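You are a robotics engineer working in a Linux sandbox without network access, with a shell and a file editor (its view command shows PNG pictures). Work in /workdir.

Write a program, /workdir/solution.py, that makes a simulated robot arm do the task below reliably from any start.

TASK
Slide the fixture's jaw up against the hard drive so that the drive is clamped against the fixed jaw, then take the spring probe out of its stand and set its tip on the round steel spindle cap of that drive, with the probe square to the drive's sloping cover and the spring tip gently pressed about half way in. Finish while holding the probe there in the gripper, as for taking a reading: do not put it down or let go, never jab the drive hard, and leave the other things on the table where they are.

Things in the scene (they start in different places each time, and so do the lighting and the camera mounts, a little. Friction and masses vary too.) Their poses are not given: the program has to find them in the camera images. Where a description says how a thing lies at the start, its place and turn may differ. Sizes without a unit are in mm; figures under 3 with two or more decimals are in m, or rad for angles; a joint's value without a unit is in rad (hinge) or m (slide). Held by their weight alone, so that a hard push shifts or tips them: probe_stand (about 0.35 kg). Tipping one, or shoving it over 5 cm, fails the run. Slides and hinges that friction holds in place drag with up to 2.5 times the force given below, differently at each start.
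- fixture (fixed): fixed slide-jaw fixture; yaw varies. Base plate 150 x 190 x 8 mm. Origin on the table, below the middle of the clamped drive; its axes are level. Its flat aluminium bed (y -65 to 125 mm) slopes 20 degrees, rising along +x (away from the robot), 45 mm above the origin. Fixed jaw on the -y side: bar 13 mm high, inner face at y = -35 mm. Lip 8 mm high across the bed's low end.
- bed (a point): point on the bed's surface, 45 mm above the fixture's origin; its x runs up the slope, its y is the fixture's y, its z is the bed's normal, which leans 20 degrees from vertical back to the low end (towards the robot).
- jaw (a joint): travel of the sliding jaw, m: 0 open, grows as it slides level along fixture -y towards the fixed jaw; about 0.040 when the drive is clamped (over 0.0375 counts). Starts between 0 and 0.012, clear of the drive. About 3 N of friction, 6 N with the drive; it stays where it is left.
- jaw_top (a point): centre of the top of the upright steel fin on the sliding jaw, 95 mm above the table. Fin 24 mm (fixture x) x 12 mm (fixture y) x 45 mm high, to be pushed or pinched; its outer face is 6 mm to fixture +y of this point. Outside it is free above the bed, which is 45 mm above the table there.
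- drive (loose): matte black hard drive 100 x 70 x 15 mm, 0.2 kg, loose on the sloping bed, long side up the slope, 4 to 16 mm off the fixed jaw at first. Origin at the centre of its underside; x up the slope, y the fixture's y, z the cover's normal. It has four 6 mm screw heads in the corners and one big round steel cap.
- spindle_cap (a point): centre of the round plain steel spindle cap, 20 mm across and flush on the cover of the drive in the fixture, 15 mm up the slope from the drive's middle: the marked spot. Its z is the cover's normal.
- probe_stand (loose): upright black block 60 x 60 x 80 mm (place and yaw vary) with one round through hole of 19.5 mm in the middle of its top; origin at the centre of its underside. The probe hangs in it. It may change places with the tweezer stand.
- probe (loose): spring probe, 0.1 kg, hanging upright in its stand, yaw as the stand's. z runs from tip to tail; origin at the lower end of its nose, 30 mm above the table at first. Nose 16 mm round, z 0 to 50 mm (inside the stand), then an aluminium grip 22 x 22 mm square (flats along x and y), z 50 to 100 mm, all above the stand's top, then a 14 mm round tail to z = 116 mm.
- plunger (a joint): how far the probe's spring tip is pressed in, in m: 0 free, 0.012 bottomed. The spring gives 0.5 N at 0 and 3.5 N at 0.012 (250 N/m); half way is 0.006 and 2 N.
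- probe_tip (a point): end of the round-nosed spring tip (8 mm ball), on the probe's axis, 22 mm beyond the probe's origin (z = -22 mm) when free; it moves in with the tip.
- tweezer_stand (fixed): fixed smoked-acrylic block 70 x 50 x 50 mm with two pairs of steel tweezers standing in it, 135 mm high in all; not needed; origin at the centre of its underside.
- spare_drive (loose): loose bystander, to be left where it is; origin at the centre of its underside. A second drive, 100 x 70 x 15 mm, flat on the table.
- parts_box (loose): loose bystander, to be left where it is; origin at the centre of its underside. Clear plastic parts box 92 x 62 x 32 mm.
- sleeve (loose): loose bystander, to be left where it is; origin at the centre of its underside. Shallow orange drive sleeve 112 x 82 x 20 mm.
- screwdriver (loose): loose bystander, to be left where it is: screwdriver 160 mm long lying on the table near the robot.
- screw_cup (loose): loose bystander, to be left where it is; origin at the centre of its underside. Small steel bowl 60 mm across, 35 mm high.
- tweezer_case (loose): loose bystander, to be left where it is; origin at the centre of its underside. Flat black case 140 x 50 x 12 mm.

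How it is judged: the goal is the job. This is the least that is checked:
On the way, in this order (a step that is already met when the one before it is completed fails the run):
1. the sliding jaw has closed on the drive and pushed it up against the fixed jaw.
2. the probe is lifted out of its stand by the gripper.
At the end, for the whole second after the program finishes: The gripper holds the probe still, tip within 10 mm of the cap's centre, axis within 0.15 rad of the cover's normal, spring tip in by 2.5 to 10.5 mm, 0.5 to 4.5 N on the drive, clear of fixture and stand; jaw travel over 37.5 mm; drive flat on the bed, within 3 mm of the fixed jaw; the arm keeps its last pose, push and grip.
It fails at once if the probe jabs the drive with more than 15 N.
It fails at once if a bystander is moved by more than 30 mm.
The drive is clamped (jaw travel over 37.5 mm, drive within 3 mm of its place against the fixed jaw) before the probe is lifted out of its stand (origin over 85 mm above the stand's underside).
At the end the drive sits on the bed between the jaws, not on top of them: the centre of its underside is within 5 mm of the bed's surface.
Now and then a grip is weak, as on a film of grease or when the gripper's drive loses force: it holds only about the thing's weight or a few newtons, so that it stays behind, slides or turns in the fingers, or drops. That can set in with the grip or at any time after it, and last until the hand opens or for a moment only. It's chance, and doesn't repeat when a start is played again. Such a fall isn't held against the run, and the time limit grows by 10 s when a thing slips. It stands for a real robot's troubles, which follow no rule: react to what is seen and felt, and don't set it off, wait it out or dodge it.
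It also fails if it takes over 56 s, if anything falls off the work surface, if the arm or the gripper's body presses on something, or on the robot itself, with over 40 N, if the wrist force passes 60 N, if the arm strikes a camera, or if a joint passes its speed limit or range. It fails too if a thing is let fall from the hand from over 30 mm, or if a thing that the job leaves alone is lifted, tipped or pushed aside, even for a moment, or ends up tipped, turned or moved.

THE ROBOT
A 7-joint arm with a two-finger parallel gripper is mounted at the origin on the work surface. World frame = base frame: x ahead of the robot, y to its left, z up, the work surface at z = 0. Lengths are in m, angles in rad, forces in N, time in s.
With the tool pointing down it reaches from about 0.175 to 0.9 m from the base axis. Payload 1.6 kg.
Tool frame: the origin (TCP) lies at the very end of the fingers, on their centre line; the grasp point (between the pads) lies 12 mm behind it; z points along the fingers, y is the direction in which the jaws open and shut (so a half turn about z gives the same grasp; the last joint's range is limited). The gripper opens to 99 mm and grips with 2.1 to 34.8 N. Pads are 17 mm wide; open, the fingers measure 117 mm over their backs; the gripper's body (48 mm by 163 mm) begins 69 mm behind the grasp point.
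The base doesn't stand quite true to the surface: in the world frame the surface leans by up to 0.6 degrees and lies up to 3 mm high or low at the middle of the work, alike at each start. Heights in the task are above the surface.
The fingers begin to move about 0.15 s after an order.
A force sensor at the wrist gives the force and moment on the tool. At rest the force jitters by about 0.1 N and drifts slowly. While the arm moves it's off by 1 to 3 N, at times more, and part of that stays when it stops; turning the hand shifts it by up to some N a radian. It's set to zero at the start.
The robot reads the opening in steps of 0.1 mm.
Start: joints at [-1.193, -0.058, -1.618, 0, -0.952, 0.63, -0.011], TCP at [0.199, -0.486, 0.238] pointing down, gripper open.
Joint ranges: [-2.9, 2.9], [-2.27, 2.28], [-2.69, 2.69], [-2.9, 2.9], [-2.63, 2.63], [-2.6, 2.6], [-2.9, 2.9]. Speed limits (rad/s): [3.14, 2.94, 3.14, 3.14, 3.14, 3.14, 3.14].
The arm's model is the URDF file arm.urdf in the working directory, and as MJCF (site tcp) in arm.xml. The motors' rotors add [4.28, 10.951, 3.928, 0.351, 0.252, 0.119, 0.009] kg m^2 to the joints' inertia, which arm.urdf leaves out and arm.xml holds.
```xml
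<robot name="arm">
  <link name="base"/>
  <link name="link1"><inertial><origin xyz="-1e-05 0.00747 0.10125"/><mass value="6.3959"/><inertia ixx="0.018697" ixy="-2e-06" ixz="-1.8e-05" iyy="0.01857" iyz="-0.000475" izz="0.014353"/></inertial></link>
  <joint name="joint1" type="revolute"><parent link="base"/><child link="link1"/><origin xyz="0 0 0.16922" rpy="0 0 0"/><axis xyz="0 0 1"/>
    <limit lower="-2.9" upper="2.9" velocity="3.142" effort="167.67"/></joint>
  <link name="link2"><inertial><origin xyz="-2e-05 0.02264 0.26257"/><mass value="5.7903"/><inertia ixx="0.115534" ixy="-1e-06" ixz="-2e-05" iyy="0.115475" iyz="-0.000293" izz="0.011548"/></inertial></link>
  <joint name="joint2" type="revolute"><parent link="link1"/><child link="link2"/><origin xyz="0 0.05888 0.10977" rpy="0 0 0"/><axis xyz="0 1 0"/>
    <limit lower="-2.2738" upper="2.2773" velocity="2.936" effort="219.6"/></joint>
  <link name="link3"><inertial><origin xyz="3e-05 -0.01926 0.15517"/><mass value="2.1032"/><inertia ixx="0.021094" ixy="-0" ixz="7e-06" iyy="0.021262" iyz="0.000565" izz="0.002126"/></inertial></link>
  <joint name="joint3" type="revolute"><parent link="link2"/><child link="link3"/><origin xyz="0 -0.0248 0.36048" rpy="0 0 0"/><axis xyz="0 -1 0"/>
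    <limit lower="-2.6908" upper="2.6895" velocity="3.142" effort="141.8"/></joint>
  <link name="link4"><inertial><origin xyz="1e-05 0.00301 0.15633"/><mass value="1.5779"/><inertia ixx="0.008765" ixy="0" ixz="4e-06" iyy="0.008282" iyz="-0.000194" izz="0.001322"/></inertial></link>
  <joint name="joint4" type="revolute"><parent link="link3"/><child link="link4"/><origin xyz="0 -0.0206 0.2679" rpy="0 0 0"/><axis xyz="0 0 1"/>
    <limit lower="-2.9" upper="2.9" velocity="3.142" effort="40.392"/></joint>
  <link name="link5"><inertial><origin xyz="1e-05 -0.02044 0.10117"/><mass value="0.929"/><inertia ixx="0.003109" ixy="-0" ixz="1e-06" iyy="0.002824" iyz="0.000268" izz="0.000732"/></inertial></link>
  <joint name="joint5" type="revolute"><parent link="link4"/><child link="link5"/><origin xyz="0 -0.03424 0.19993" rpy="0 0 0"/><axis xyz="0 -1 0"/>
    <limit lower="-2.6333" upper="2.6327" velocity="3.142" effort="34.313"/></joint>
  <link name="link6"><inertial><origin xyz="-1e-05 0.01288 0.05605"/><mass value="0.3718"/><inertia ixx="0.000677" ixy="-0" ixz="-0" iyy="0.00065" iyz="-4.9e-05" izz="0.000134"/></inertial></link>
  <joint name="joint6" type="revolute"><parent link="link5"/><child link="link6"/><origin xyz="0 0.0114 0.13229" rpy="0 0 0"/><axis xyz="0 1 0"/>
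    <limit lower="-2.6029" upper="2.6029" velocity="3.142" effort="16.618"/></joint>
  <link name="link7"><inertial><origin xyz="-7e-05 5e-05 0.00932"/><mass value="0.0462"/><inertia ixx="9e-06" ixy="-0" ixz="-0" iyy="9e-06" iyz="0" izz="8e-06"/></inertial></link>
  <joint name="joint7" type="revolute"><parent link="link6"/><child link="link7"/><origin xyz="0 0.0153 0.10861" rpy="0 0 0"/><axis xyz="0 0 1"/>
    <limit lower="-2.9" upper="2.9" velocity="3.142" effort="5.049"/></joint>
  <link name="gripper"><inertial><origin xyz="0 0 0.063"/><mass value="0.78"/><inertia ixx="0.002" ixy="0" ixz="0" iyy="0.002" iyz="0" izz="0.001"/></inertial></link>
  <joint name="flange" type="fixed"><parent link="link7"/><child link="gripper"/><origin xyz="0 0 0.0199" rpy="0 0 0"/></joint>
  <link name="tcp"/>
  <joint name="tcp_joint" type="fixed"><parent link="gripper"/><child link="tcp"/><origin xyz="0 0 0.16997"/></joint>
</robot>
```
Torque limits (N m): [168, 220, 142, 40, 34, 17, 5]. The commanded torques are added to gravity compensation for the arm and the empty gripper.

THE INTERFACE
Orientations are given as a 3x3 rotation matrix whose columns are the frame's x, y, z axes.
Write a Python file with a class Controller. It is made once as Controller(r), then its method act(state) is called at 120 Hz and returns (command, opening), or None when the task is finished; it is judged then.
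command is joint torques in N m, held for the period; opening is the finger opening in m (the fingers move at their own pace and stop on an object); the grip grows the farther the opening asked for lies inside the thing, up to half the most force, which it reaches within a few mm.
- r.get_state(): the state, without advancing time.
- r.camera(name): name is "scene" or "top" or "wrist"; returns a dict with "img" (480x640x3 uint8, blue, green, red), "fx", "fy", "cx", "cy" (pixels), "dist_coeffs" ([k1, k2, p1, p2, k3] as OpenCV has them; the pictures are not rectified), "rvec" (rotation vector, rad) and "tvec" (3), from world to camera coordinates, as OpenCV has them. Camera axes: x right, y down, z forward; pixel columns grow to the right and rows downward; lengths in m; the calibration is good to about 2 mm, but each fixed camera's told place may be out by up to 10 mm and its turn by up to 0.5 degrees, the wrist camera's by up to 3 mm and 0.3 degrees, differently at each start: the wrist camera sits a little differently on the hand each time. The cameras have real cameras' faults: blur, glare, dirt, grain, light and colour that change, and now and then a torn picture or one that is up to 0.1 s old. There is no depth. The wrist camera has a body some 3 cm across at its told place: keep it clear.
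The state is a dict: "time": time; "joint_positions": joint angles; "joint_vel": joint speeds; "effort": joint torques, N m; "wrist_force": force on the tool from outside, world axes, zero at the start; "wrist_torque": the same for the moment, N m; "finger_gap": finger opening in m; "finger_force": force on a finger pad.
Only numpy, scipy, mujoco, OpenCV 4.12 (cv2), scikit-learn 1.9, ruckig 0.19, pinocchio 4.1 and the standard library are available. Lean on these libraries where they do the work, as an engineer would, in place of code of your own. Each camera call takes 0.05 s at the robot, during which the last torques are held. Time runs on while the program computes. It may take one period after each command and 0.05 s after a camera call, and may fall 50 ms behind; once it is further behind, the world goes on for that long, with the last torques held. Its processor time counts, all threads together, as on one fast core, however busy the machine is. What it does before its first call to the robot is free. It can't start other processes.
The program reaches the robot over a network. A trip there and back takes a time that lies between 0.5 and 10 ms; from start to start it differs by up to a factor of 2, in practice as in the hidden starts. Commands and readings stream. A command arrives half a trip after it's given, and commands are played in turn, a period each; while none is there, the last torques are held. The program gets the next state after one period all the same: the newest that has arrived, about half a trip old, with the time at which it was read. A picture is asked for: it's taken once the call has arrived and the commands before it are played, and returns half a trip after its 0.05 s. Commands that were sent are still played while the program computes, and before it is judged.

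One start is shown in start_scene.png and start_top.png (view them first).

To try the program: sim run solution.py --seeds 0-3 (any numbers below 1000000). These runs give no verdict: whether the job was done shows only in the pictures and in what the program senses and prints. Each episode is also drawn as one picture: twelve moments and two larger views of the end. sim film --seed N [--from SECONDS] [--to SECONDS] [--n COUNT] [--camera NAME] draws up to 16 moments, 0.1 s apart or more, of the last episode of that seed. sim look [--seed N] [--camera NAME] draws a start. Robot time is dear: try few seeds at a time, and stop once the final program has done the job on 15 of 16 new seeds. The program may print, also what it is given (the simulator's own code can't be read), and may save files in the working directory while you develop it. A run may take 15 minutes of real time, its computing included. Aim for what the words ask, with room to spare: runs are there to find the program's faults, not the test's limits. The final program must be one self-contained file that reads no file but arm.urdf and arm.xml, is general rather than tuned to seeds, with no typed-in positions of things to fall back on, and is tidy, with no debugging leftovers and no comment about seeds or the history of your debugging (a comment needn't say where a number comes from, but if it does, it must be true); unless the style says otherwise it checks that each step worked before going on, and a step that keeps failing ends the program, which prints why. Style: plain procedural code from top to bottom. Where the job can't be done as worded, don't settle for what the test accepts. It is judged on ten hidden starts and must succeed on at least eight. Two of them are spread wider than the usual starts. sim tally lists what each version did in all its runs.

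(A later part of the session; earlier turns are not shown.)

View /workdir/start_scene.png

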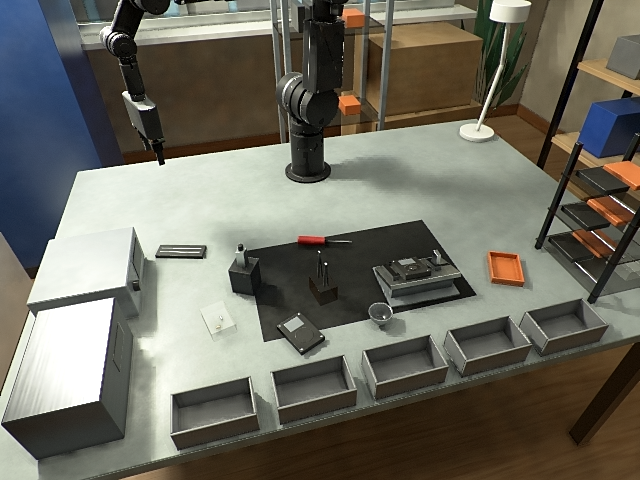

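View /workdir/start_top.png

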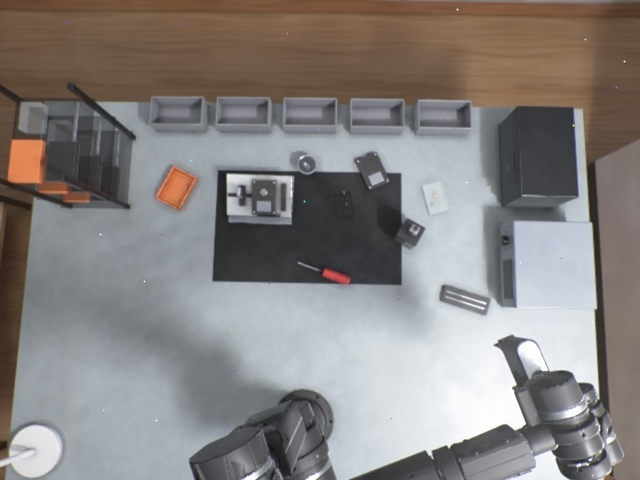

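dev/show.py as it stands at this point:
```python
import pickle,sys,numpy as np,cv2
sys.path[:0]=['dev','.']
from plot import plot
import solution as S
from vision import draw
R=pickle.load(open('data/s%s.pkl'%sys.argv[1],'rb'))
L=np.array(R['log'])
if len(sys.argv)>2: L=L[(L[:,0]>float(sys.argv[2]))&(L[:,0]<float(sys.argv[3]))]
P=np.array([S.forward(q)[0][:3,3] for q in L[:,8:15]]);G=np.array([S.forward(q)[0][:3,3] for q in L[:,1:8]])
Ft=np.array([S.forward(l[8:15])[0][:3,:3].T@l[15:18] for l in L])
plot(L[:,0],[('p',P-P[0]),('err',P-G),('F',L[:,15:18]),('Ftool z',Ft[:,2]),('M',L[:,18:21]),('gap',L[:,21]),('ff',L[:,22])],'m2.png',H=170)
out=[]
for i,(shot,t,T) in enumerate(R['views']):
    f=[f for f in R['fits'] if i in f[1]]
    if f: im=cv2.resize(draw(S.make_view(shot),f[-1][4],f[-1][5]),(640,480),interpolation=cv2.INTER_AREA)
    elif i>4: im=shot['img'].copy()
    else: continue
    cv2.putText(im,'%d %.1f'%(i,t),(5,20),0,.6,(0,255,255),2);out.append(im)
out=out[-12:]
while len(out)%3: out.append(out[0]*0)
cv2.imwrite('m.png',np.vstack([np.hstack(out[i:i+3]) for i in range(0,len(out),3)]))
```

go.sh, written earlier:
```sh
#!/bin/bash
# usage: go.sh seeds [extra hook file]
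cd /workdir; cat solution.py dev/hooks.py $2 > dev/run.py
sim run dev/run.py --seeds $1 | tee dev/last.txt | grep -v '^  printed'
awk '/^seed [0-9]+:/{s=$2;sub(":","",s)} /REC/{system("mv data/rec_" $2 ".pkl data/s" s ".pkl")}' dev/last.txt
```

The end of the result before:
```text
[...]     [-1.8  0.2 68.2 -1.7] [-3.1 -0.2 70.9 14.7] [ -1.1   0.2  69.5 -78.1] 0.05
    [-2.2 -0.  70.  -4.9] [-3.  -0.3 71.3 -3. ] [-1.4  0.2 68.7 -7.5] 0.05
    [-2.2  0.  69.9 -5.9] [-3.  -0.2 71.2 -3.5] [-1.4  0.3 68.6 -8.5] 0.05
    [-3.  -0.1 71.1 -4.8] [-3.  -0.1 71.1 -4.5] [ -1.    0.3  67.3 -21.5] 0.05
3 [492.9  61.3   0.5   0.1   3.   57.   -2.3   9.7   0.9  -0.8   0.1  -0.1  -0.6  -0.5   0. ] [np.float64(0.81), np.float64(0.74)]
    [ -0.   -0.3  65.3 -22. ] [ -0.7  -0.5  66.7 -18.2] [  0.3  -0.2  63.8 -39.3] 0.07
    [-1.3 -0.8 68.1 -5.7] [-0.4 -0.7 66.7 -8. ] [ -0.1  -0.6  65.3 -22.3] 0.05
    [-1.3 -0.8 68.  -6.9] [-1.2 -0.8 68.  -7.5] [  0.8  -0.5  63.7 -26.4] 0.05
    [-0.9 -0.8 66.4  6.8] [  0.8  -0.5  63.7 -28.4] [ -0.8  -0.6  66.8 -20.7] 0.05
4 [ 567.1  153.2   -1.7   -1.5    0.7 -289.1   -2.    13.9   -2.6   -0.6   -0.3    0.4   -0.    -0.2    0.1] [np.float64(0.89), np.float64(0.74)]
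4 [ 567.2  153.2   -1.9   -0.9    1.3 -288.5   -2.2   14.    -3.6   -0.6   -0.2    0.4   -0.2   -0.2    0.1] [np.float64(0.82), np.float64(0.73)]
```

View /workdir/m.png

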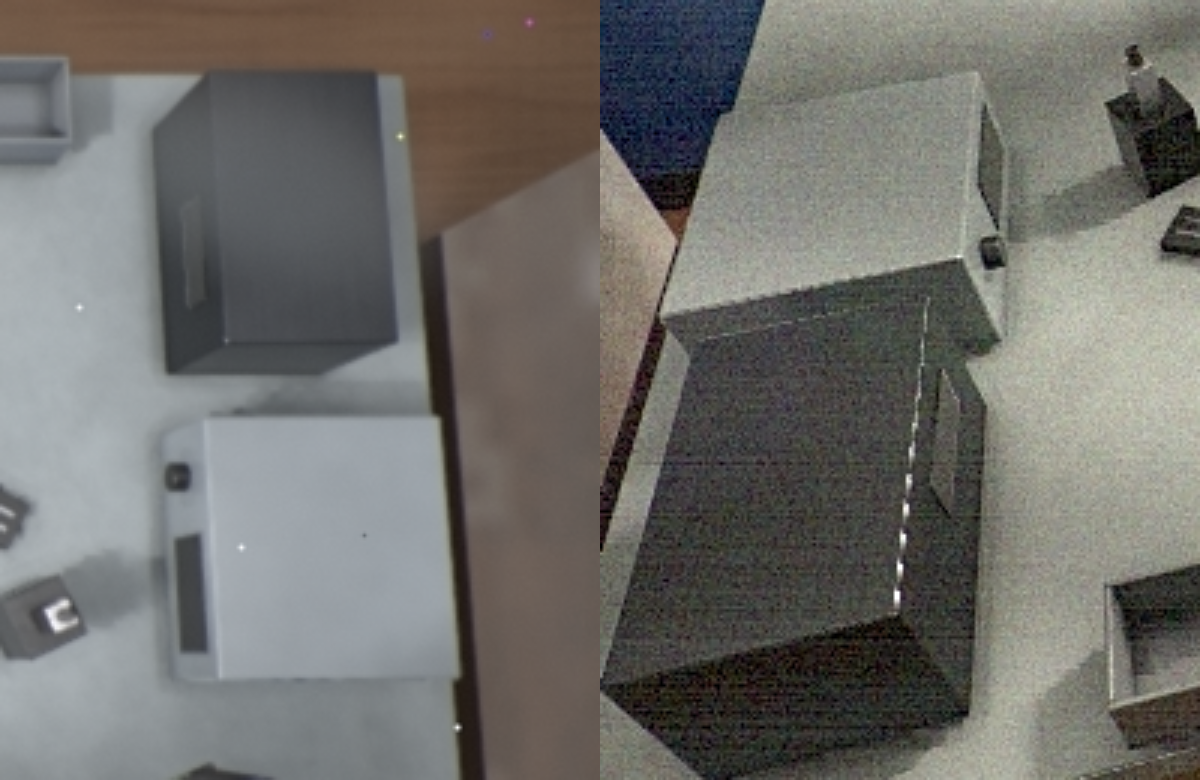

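```bash
cd /workdir; cat > dev/loosen.py <<'E'


# ======== development only: loosen the fingers once during the carry
LOOSE=dict(t=None)
_choose,_C2=choose_turn,Controller
def choose_turn(cap,h):
    if LOOSE['t'] is None: LOOSE['t']=arm.state['time']+DELAY
    return _choose(cap,h)
class Controller(_C2):
    def act(self,state):
        out=_C2.act(self,state)
        if out and LOOSE['t'] and 0<state['time']-LOOSE['t']<SPAN: return out[0],0.0228
        return out
E
(cat dev/loosen.py; echo "DELAY,SPAN=0.4,0.4") > dev/x.py; dev/go.sh 4-6 dev/x.py
```

```text
seed 4: ran (26.73 s, 0.74 s of it while the program computed)
  peaks (forces smoothed over 0.04 s; joint_speed as a share of its limit): {'wrist_N': 21.65, 'joint_speed': 0.61}
    3.9 fixture_model [567.1 153.2 -1.7 -1.5 0.7 -289.1 -2.0 13.9 -2.6 -0.6 -0.3 0.4 -0.0 -0.2 0.1] [0.76, 0.66]
    push 0.06064036561640379
    10.0 fixture_model [567.2 153.1 -1.6 -1.4 0.9 -289.1 -2.4 0.3 -3.9 -0.6 -0.3 0.4 -0.0 -0.2 0.1] [0.75]
    12.6 stand_model [610.2 -144.9 -2.8 -0.2 -0.2 -80.0 -0.3 0.0 -5.2 -0.7 -0.3 0.4 0.0 -0.2 0.1] [0.84, 0.81]
    15.3 hold [-0.3 -0.2 67.1 -0.5] [0.61, 0.65] gap 21.9 ff 17.4
    18.1 hold [   0.5   -0.4   91.9 -276.3] [0.11, 0.34] gap 22.3 ff 17.1
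    19.3 hold [  -1.    -0.6  104.1 -476.3] [0.44, 0.53] gap 22.3 ff 17.1
    press depth by geometry 13.9
    21.6 hold [  -1.4   -1.   104.  -477. ] [0.47, 0.52] gap 22.3 ff 17.2
    Probe: 2.0 N, tip 26.9 mm from the cap's centre, 0.201 rad off square.
    22.9 hold [  -0.9   -1.1  103.9 -469.1] [0.49, 0.53] gap 22.0 ff 17.3
    press depth by geometry -12.7
    25.4 hold [  -1.7   -1.2  108.7 -453.6] [0.42, 0.5] gap 21.9 ff 17.3
    Probe: 2.2 N, tip 1.3 mm from the cap's centre, 0.016 rad off square.
    REC f3e42d45
seed 5: ran (37.23 s, 1.06 s of it while the program computed)
  peaks (forces smoothed over 0.04 s; joint_speed as a share of its limit): {'wrist_N': 21.46, 'joint_speed': 0.61}
    3.9 fixture_model [483.6 211.5 -2.3 -2.1 1.6 -151.4 -2.1 8.9 -0.0 0.1 -1.4 0.2 0.7 0.4 0.2] [0.8, 0.76]
    push 0.06028132660593555
    10.0 fixture_model [483.5 211.5 -2.4 -2.1 1.7 -151.4 -2.1 -0.1 -0.5 0.1 -1.4 0.2 0.7 0.4 0.2] [0.62]
    12.6 stand_model [601.9 -119.7 -2.8 -0.4 0.5 -79.3 0.5 0.3 5.5 0.1 -1.5 0.2 0.7 0.4 0.2] [0.82, 0.81]
    15.3 hold [ -0.6  -0.3  67.4 -11.3] [0.45, 0.5] gap 21.9 ff 17.4
    The probe slipped out of the hand; looking for it.
    23.6 lying_model [310.2 252.2 -1.3 4862.2 -53.9 22.7] [0.79, 0.86]
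    28.9 hold [  -4.8    0.    70.5 1101.9] [0.44, 0.48] gap 21.9 ff 17.4
    32.4 hold [  -4.6   -0.    70.3 1098.6] [0.5, 0.54] gap 21.9 ff 17.4
    33.5 hold [  -4.6   -0.    70.3 1096.3] [0.51, 0.52] gap 21.9 ff 17.4
    press depth by geometry 4.9
    35.9 hold [  -4.3   -0.    70.3 1094.2] [0.49, 0.51] gap 21.9 ff 17.4
    Probe: 2.0 N, tip 0.1 mm from the cap's centre, 0.005 rad off square.
    REC f6522f1f
seed 6: ran (36.07 s, 1.18 s of it while the program computed)
  peaks (forces smoothed over 0.04 s; joint_speed as a share of its limit): {'wrist_N': 20.95, 'joint_speed': 0.61}
    3.6 fixture_model [543.4 -41.1 1.0 0.2 2.2 -85.0 -2.1 12.4 0.4 -0.0 0.2 -0.2 -0.8 0.1 -0.1] [0.74, 0.74]
    push 0.060156403589807846
    9.6 fixture_model [543.5 -41.1 1.3 0.2 2.4 -85.0 -2.3 0.1 -0.6 -0.0 0.2 -0.2 -0.8 0.1 -0.1] [0.71]
    11.8 stand_model [408.9 -199.1 -0.5 0.2 0.6 -589.3 0.4 -0.1 3.0 0.0 0.3 -0.2 -1.0 0.1 -0.1] [0.87, 0.78]
    14.4 hold [-0.3 -0.5 66.3 -6.2] [0.5, 0.55] gap 21.9 ff 17.4
    The probe slipped out of the hand; looking for it.
    21.9 lying_model [375.3 77.0 2.7 4125.8 21.8 -21.6] [0.69, 0.78]
    27.3 hold [-7.9000e+00 -1.0000e-01  6.9300e+01  1.1243e+03] [0.31, 0.4] gap 21.9 ff 17.4
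    31.1 hold [-7.4000e+00 -4.0000e-01  6.9100e+01  1.1225e+03] [0.47, 0.5] gap 21.9 ff 17.4
    32.2 hold [-7.1000e+00 -4.0000e-01  6.9100e+01  1.1206e+03] [0.47, 0.49] gap 21.9 ff 17.4
    press depth by geometry 5.2
    34.7 hold [-6.9000e+00 -5.0000e-01  6.9200e+01  1.1178e+03] [0.48, 0.52] gap 21.9 ff 17.4
    Probe: 1.8 N, tip 0.2 mm from the cap's centre, 0.005 rad off square.
    REC a79f1504
seed 4 drawn, picture: /workdir/pics/film_35_4.png
seed 5 drawn, picture: /workdir/pics/film_35_5.png
seed 6 drawn, picture: /workdir/pics/film_35_6.png
3 run
```

```bash
cd /workdir; python3 dev/show.py 4 14 26; cp m.png m3.png; cp m2.png m4.png; python3 dev/show.py 6 14 36
```

View /workdir/m3.png

View /workdir/m4.png

View /workdir/pics/film_35_6.png

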